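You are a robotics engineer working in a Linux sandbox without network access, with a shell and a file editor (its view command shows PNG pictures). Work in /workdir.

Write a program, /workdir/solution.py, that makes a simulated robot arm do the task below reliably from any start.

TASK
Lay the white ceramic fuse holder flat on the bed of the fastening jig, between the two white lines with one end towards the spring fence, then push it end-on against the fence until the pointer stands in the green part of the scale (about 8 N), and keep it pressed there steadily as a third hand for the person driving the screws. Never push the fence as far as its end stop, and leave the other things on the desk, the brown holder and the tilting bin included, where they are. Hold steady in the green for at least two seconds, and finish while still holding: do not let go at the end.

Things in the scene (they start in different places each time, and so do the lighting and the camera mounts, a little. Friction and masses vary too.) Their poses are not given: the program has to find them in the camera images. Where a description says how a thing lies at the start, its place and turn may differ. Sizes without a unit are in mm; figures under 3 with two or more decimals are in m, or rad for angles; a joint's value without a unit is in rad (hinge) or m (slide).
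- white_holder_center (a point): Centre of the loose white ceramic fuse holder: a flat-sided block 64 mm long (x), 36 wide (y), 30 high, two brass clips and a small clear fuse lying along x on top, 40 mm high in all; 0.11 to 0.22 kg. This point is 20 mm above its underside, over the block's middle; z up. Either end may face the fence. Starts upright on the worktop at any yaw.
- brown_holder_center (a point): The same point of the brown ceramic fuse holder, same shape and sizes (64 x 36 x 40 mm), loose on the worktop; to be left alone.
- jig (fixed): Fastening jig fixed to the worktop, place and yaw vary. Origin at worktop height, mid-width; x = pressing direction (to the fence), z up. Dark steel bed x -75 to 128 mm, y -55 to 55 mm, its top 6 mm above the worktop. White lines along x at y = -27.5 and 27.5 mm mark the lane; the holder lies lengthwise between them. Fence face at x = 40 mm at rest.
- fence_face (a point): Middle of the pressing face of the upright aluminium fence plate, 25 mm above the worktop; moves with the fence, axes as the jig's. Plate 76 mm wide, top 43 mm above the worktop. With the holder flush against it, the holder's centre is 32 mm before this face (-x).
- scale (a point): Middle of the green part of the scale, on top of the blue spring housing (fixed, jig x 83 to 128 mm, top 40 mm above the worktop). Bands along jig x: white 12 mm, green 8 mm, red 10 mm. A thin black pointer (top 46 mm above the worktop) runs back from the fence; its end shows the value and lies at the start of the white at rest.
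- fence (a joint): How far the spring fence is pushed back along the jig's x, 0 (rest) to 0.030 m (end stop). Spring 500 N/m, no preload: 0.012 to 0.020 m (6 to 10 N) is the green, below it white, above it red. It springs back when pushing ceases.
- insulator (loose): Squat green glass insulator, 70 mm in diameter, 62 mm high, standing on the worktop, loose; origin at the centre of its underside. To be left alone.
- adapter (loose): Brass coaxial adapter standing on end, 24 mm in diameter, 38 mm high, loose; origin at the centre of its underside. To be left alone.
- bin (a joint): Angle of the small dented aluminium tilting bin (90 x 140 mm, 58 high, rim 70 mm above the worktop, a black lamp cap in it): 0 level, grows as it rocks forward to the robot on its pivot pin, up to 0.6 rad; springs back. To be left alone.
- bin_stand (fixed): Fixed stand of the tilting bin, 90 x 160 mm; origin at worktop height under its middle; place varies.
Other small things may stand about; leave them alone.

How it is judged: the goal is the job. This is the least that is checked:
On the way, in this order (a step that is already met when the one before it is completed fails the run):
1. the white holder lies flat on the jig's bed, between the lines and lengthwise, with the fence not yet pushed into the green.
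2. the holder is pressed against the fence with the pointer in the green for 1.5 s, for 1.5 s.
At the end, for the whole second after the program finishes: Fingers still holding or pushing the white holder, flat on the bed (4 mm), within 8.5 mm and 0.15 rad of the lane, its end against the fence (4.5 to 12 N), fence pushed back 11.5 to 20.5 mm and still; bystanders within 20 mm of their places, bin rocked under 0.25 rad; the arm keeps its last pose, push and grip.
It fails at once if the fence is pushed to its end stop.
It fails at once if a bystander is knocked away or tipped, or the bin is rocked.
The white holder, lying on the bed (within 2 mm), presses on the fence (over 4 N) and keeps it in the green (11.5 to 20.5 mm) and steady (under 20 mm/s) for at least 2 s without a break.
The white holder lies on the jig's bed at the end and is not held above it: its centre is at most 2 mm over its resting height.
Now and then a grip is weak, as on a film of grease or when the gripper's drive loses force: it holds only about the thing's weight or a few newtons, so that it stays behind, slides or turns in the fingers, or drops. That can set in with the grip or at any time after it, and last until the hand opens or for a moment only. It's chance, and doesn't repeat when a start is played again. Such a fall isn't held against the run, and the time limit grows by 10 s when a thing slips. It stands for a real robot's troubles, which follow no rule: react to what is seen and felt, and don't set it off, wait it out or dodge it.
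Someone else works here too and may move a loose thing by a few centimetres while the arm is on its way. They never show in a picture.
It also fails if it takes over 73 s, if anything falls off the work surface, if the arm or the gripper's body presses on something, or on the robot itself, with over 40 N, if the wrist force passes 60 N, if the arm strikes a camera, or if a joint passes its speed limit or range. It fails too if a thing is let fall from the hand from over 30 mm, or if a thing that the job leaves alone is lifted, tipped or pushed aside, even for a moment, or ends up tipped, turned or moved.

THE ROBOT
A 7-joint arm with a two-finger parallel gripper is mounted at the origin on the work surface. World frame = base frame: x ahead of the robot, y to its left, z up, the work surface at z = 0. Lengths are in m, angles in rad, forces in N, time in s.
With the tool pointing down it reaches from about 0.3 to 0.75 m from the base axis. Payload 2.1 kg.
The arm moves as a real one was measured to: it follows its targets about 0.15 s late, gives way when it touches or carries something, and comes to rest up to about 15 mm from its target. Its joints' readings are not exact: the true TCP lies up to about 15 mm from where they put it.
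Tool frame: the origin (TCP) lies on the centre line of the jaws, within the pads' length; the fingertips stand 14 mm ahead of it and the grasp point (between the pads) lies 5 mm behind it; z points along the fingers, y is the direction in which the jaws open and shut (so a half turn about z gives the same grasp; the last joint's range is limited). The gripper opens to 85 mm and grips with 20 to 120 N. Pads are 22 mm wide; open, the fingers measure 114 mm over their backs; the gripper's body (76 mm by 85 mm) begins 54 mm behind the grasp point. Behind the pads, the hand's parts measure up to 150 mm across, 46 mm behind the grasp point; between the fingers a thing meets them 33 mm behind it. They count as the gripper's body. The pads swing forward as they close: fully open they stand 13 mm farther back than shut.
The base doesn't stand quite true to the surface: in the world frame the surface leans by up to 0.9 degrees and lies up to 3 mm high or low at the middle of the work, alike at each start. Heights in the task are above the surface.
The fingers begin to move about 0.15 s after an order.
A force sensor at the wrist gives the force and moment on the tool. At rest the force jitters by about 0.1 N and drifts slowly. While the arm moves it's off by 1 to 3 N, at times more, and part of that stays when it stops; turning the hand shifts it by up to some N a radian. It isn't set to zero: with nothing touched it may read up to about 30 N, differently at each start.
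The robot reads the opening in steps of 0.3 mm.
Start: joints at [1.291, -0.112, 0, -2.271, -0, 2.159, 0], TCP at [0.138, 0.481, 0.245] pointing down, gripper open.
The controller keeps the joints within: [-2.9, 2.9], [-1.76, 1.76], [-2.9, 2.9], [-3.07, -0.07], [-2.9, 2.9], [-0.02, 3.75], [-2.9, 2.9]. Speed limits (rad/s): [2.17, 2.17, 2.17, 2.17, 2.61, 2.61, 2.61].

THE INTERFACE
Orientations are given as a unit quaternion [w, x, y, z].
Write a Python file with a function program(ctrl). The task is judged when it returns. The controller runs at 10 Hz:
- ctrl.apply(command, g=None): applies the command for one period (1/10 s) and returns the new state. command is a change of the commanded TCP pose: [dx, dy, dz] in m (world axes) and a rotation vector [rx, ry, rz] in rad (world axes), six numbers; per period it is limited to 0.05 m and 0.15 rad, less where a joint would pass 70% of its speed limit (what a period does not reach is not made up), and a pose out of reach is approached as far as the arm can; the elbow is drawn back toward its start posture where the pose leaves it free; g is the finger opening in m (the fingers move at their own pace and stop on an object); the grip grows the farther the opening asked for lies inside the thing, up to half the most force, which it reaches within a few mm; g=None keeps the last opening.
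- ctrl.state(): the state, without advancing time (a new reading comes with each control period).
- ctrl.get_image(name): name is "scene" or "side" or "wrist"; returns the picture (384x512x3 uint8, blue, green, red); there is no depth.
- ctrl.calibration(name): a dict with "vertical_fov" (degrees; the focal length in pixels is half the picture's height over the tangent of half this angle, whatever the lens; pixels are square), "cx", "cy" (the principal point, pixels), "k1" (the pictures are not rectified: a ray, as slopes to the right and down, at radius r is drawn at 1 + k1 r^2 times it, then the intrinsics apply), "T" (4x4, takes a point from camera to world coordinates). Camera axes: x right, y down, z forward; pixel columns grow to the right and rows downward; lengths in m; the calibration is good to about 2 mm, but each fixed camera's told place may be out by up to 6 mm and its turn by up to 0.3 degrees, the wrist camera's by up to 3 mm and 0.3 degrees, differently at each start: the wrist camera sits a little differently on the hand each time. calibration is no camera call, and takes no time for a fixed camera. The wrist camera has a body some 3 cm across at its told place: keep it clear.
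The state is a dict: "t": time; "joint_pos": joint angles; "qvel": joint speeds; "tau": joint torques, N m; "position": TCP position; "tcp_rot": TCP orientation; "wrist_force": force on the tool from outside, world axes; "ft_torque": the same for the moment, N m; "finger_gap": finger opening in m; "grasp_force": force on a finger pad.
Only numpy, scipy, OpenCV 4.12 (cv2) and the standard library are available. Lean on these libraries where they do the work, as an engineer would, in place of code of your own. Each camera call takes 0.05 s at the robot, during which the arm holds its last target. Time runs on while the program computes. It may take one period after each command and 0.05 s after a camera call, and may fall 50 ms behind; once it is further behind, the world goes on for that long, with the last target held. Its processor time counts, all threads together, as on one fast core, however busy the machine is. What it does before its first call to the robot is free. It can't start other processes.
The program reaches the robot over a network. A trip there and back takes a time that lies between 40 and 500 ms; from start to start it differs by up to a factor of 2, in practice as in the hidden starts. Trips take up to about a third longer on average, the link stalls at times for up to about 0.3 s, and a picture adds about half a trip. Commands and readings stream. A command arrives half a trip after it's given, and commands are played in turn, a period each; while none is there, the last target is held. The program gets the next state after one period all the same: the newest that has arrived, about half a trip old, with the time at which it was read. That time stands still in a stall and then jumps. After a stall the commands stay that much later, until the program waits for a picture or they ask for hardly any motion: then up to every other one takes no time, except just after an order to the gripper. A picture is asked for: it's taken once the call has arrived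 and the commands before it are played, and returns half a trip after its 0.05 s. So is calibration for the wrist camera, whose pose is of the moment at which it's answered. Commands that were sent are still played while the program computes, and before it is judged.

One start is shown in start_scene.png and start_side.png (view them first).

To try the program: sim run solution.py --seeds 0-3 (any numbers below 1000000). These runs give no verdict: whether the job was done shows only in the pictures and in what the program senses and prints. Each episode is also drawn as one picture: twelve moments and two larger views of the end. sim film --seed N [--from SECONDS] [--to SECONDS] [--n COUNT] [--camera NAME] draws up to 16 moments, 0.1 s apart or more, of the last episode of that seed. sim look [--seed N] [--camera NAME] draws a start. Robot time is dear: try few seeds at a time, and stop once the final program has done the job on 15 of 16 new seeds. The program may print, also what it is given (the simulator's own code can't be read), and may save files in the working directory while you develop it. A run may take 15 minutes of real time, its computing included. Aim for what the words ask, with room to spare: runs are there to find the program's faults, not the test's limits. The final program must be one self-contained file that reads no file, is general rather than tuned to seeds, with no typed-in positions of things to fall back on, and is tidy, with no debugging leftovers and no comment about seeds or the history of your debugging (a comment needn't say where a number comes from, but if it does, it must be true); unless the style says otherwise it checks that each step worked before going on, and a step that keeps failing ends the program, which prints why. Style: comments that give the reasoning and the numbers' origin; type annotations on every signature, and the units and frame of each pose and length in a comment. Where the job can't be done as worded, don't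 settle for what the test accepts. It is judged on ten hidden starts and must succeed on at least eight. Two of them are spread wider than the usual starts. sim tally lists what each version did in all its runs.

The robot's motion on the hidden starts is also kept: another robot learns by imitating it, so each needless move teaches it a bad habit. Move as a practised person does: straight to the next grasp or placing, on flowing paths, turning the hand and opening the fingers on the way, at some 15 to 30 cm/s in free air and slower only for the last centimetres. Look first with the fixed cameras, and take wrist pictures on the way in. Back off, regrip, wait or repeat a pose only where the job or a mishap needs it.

View /workdir/start_scene.png

View /workdir/start_side.png

```bash
cd /workdir; ls -la; sim --help; sim run --help; sim look --help; sim film --help; nproc; python3 -c "import cv2,scipy,numpy,sys;print(sys.version,cv2.__version__,scipy.__version__,numpy.__version__)"
```

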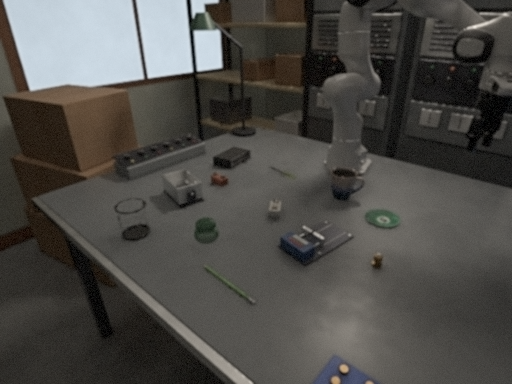

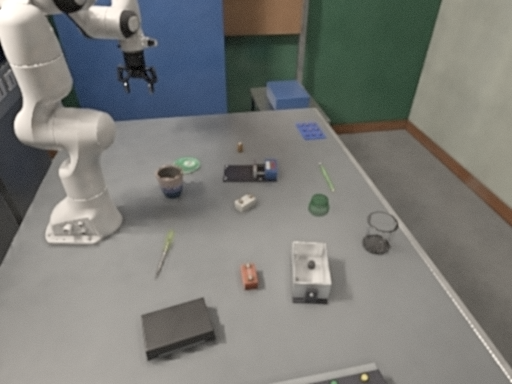

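```text
total 532
drwxr-xr-x  3 agent agent   4096 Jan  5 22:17 .
drwxr-xr-x 23 root  root    4096 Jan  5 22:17 ..
drwxr-xr-x  2 agent agent   4096 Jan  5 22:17 pics
-rw-r--r--  1 agent agent 280425 Jan  1  1970 start_scene.png
-rw-r--r--  1 agent agent 249668 Jan  1  1970 start_side.png
usage: sim [-h] {run,look,film,tally} ...

positional arguments:
  {run,look,film,tally}

options:
  -h, --help            show this help message and exit
usage: sim run [-h] [--seeds SEEDS] [--film] program

positional arguments:
  program

options:
  -h, --help     show this help message and exit
  --seeds SEEDS
  --film
usage: sim look [-h] [--seed SEED] [--camera CAMERA]

options:
  -h, --help       show this help message and exit
  --seed SEED
  --camera CAMERA
usage: sim film [-h] [--seed SEED] [--from START] [--to STOP] [--n N]
                [--camera CAMERA]

options:
  -h, --help       show this help message and exit
  --seed SEED
  --from START
  --to STOP
  --n N
  --camera CAMERA
4
3.13.15 (main, Aug  5 2026, 12:25:43) [GCC 15.3.0] 4.12.0 1.16.1 2.3.5
```

```bash
cd /workdir; for s in 0 1 2 3; do sim look --seed $s; done; sim look --seed 0 --camera wrist; ls -la . pics; sim tally
```

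```text
picture: /workdir/pics/look_1.png
picture: /workdir/pics/look_2.png
picture: /workdir/pics/look_3.png
picture: /workdir/pics/look_4.png
picture: /workdir/pics/look_5.png
.:
total 532
drwxr-xr-x  3 agent agent   4096 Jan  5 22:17 .
drwxr-xr-x 23 root  root    4096 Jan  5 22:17 ..
drwxr-xr-x  2 agent agent   4096 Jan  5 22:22 pics
-rw-r--r--  1 agent agent 280425 Jan  1  1970 start_scene.png
-rw-r--r--  1 agent agent 249668 Jan  1  1970 start_side.png

pics:
total 1284
drwxr-xr-x 2 agent agent   4096 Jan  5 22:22 .
drwxr-xr-x 3 agent agent   4096 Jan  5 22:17 ..
-rw-r--r-- 1 agent agent 260084 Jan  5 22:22 look_1.png
-rw-r--r-- 1 agent agent 261776 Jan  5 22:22 look_2.png
-rw-r--r-- 1 agent agent 261609 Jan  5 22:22 look_3.png
-rw-r--r-- 1 agent agent 256545 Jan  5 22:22 look_4.png
-rw-r--r-- 1 agent agent 259064 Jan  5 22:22 look_5.png
no runs yet
```

```bash
cd /workdir; python3 -c "
import cv2,numpy as np
ims=[cv2.imread(f'pics/look_{i}.png') for i in range(1,6)]
print([i.shape for i in ims])
ims.append(ims[0]*0)
cv2.imwrite('m.png',np.vstack([np.hstack(ims[:3]),np.hstack(ims[3:])]))"
```

View /workdir/m.png

```text
[(384, 512, 3), (384, 512, 3), (384, 512, 3), (384, 512, 3), (384, 512, 3)]
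```

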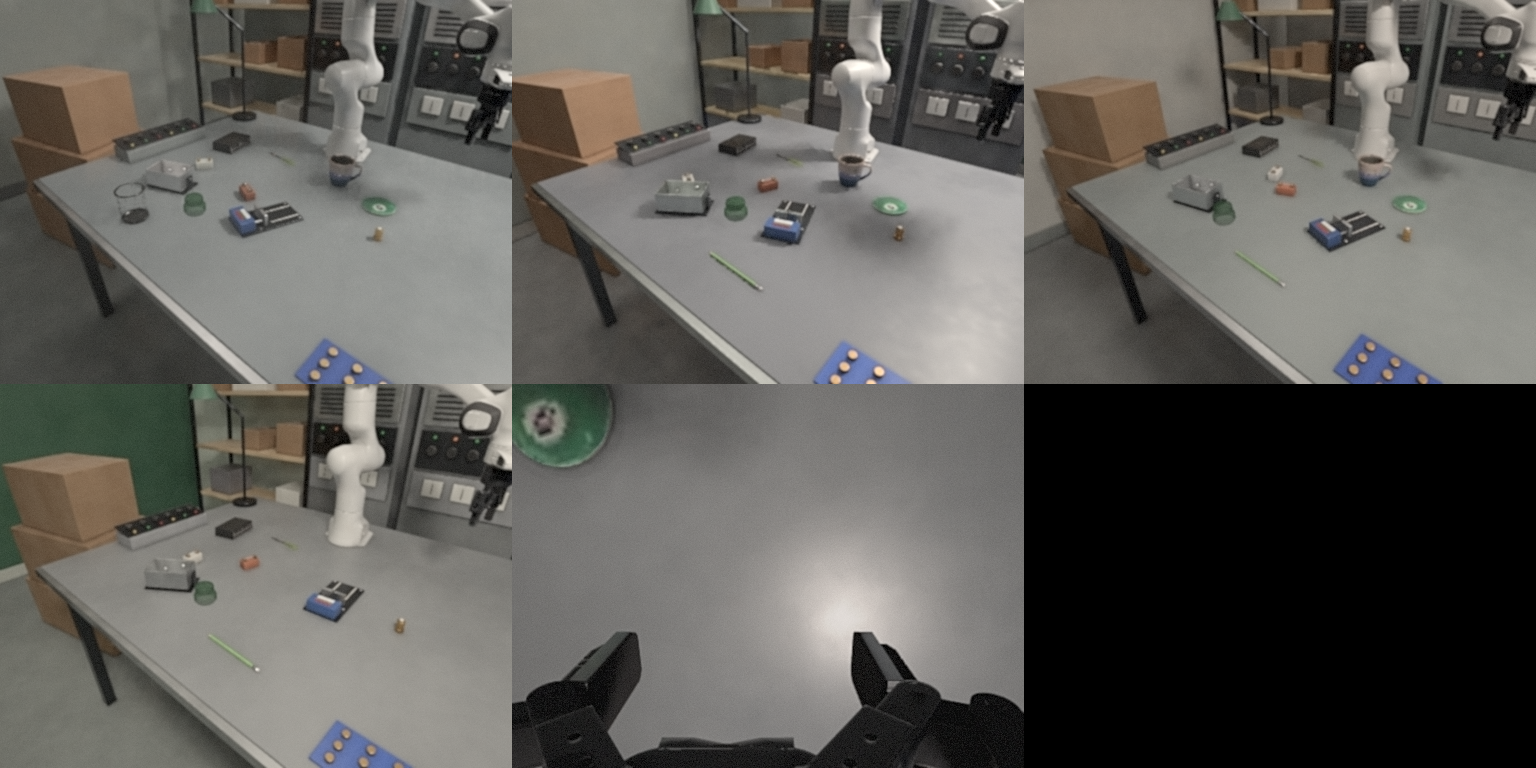

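```bash
cd /workdir; mkdir -p data; cat > probe0.py <<'E'
import numpy as np, cv2, pickle, time, os
def program(ctrl):
    np.set_printoptions(precision=4,suppress=True,linewidth=150)
    s=ctrl.state(); print(s)
    d={'state':s}
    for n in ['scene','side','wrist']:
        im=ctrl.get_image(n); print(n,ctrl.state()['t']); c=ctrl.calibration(n); print(ctrl.state()['t'],c)
        d[n]=(im,c)
    for i in range(5): print(ctrl.apply([0]*6)['t'])
    pickle.dump(d,open(f'/workdir/data/start_{time.time_ns()}.pkl','wb'))
E
sim run probe0.py --seeds 0-3; ls data pics
```

```text
seed 0: ran (2.7 s)
  peaks (forces smoothed over 0.04 s; joint_speed as a share of its limit): {'wrist_N': 0.05, 'joint_speed': 0.0}
  printed:
    {'t': 0.0, 'joint_pos': array([ 1.291 , -0.1059,  0.0001, -2.2703, -0.    ,  2.1594,  0.    ]), 'qvel': array([-0.0027, -0.0013, -0.0021, -0.0004,  0.0012,  0.0037,  0.0006]), 'tau': array([ -0.2239, -27.8463,  -0.3404,  23.0776,   0.5701,   2.5875,  -0.0603]), 'position': array([0.138 , 0.4803, 0.2427]), 'tcp_rot': array([ 0.0015,  0.7988,  0.6016, -0.002 ]), 'wrist_force': array([  8.6673,  16.8719, -28.274 ]), 'ft_torque': array([ 0.4532, -0.5455, -0.1901]), 'grasp_force': 0.0, 'finger_gap': 0.085412}
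    scene 0.1583
    0.1583 {'vertical_fov': 60.57244671189214, 'cx': 260.5256815454471, 'cy': 193.56584611949404, 'k1': -0.03417131377834436, 'T': array([[-0.6607,  0.3721, -0.6519,  1.2031],
           [ 0.7504,  0.3502, -0.5607,  0.5857],
           [ 0.0197, -0.8596, -0.5106,  0.5785],
           [ 0.    ,  0.    ,  0.    ,  1.    ]])}
    side 0.375
    0.375 {'vertical_fov': 57.56838305783086, 'cx': 261.26760536931965, 'cy': 192.22660910487477, 'k1': -0.036175168119733, 'T': array([[ 0.9785, -0.1263,  0.163 ,  0.3542],
           [-0.2062, -0.5975,  0.7749, -0.895 ],
           [-0.0005, -0.7919, -0.6107,  0.7494],
           [ 0.    ,  0.    ,  0.    ,  1.    ]])}
    wrist 0.6
    0.775 {'vertical_fov': 56.912943138569815, 'cx': 259.5465390653401, 'cy': 187.53989659524603, 'k1': -0.036929944399059306, 'T': array([[-0.961 ,  0.2671,  0.0711,  0.1091],
           [ 0.2764,  0.9272,  0.253 ,  0.4193],
           [ 0.0016,  0.2628, -0.9649,  0.3715],
           [ 0.    ,  0.    ,  0.    ,  1.    ]])}
    0.8667
    0.9583
    1.0667
    1.15
    1.2667
seed 1: ran (2.48 s)
  peaks (forces smoothed over 0.04 s; joint_speed as a share of its limit): {'wrist_N': 0.05, 'joint_speed': 0.0}
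  printed:
    {'t': 0.0, 'joint_pos': array([ 1.291 , -0.1059,  0.0001, -2.2703,  0.    ,  2.1594, -0.    ]), 'qvel': array([-0.0023, -0.0003,  0.0029,  0.0019,  0.0015,  0.0017,  0.0014]), 'tau': array([ -0.2234, -27.8423,  -0.3385,  23.0823,   0.5736,   2.5891,  -0.0604]), 'position': array([0.138 , 0.4803, 0.2427]), 'tcp_rot': array([ 0.0015,  0.7988,  0.6016, -0.002 ]), 'wrist_force': array([  2.5714, -15.9324,  -7.2867]), 'ft_torque': array([-0.1848,  0.035 , -0.1719]), 'grasp_force': 0.0, 'finger_gap': 0.085412}
    scene 0.1333
    0.1333 {'vertical_fov': 60.57244671189214, 'cx': 260.5256815454471, 'cy': 193.56584611949404, 'k1': -0.03417131377834436, 'T': array([[-0.6398,  0.3704, -0.6734,  1.2057],
           [ 0.7683,  0.3292, -0.5489,  0.5647],
           [ 0.0184, -0.8686, -0.4952,  0.5399],
           [ 0.    ,  0.    ,  0.    ,  1.    ]])}
    side 0.3167
    0.3167 {'vertical_fov': 57.56838305783086, 'cx': 261.26760536931965, 'cy': 192.22660910487477, 'k1': -0.036175168119733, 'T': array([[ 0.9734, -0.1636,  0.1604,  0.3539],
           [-0.2272, -0.5995,  0.7674, -0.8808],
           [-0.0293, -0.7835, -0.6208,  0.7639],
           [ 0.    ,  0.    ,  0.    ,  1.    ]])}
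    wrist 0.4917
    0.5833 {'vertical_fov': 56.912943138569815, 'cx': 259.5465390653401, 'cy': 187.53989659524603, 'k1': -0.036929944399059306, 'T': array([[-0.961 ,  0.2671,  0.0711,  0.1091],
           [ 0.2764,  0.9272,  0.253 ,  0.4193],
           [ 0.0016,  0.2628, -0.9649,  0.3715],
           [ 0.    ,  0.    ,  0.    ,  1.    ]])}
    0.6833
    0.7667
    0.8833
    0.9833
    1.0833
seed 2: ran (2.94 s)
  peaks (forces smoothed over 0.04 s; joint_speed as a share of its limit): {'wrist_N': 0.05, 'joint_speed': 0.0}
  printed:
    {'t': 0.0, 'joint_pos': array([ 1.291 , -0.1059,  0.0001, -2.2703, -0.    ,  2.1594,  0.    ]), 'qvel': array([ 0.0016,  0.0008,  0.0016, -0.0023,  0.0012,  0.0003,  0.0005]), 'tau': array([ -0.224 , -27.846 ,  -0.3444,  23.0775,   0.5711,   2.5878,  -0.0646]), 'position': array([0.138 , 0.4803, 0.2427]), 'tcp_rot': array([ 0.0015,  0.7988,  0.6016, -0.002 ]), 'wrist_force': array([ -0.6461,  -6.1962, -24.2235]), 'ft_torque': array([ 0.1808,  0.352 , -0.0973]), 'grasp_force': 0.0, 'finger_gap': 0.085412}
    scene 0.2583
    0.2583 {'vertical_fov': 60.57244671189214, 'cx': 260.5256815454471, 'cy': 193.56584611949404, 'k1': -0.03417131377834436, 'T': array([[-0.6582,  0.3818, -0.6488,  1.2223],
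           [ 0.7527,  0.3214, -0.5745,  0.592 ],
           [-0.0108, -0.8666, -0.499 ,  0.5642],
           [ 0.    ,  0.    ,  0.    ,  1.    ]])}
    side 0.525
    0.525 {'vertical_fov': 57.56838305783086, 'cx': 261.26760536931965, 'cy': 192.22660910487477, 'k1': -0.036175168119733, 'T': array([[ 0.9746, -0.1399,  0.1747,  0.3503],
           [-0.2238, -0.6227,  0.7498, -0.8771],
           [ 0.0038, -0.7699, -0.6382,  0.7857],
           [ 0.    ,  0.    ,  0.    ,  1.    ]])}
    wrist 0.8
    0.975 {'vertical_fov': 56.912943138569815, 'cx': 259.5465390653401, 'cy': 187.53989659524603, 'k1': -0.036929944399059306, 'T': array([[-0.961 ,  0.2671,  0.0711,  0.1091],
           [ 0.2764,  0.9272,  0.253 ,  0.4193],
           [ 0.0016,  0.2628, -0.9649,  0.3715],
           [ 0.    ,  0.    ,  0.    ,  1.    ]])}
    1.075
    1.1833
    1.275
    1.3667
    1.4583
seed 3: ran (2.53 s)
  peaks (forces smoothed over 0.04 s; joint_speed as a share of its limit): {'wrist_N': 0.05, 'joint_speed': 0.0}
  printed:
    {'t': 0.0, 'joint_pos': array([ 1.291 , -0.1059,  0.0001, -2.2703,  0.    ,  2.1594,  0.    ]), 'qvel': array([ 0.0002,  0.0013, -0.0005, -0.0017, -0.0001, -0.0019,  0.0002]), 'tau': array([ -0.22  , -27.8443,  -0.3423,  23.0739,   0.571 ,   2.5901,  -0.0595]), 'position': array([0.138 , 0.4803, 0.2427]), 'tcp_rot': array([ 0.0015,  0.7988,  0.6016, -0.002 ]), 'wrist_force': array([ 7.9174, -0.1166,  0.5738]), 'ft_torque': array([-0.0018, -0.1111, -0.0648]), 'grasp_force': 0.0, 'finger_gap': 0.085412}
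    scene 0.1417
    0.1417 {'vertical_fov': 60.57244671189214, 'cx': 260.5256815454471, 'cy': 193.56584611949404, 'k1': -0.03417131377834436, 'T': array([[-0.6542,  0.3786, -0.6547,  1.2216],
           [ 0.7563,  0.3318, -0.5638,  0.5766],
           [ 0.0038, -0.864 , -0.5034,  0.5653],
           [ 0.    ,  0.    ,  0.    ,  1.    ]])}
    side 0.3417
    0.3417 {'vertical_fov': 57.56838305783086, 'cx': 261.26760536931965, 'cy': 192.22660910487477, 'k1': -0.036175168119733, 'T': array([[ 0.9757, -0.1336,  0.1736,  0.3338],
           [-0.219 , -0.6024,  0.7675, -0.8711],
           [ 0.0021, -0.7869, -0.6171,  0.7504],
           [ 0.    ,  0.    ,  0.    ,  1.    ]])}
    wrist 0.5333
    0.6167 {'vertical_fov': 56.912943138569815, 'cx': 259.5465390653401, 'cy': 187.53989659524603, 'k1': -0.036929944399059306, 'T': array([[-0.961 ,  0.2671,  0.0711,  0.1091],
           [ 0.2764,  0.9272,  0.253 ,  0.4193],
           [ 0.0016,  0.2628, -0.9649,  0.3715],
           [ 0.    ,  0.    ,  0.    ,  1.    ]])}
    0.7083
    0.8167
    0.9167
    1.0083
    1.1167
seed 0 drawn, picture: /workdir/pics/film_4_0.png
seed 1 drawn, picture: /workdir/pics/film_4_1.png
seed 2 drawn, picture: /workdir/pics/film_4_2.png
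seed 3 drawn, picture: /workdir/pics/film_4_3.png
4 run
data:
start_1799187820099005602.pkl
start_1799187820227318184.pkl
start_1799187820289672271.pkl
start_1799187820578310864.pkl

pics:
film_4_0.png
film_4_1.png
film_4_2.png
film_4_3.png
look_1.png
look_2.png
look_3.png
look_4.png
look_5.png
```

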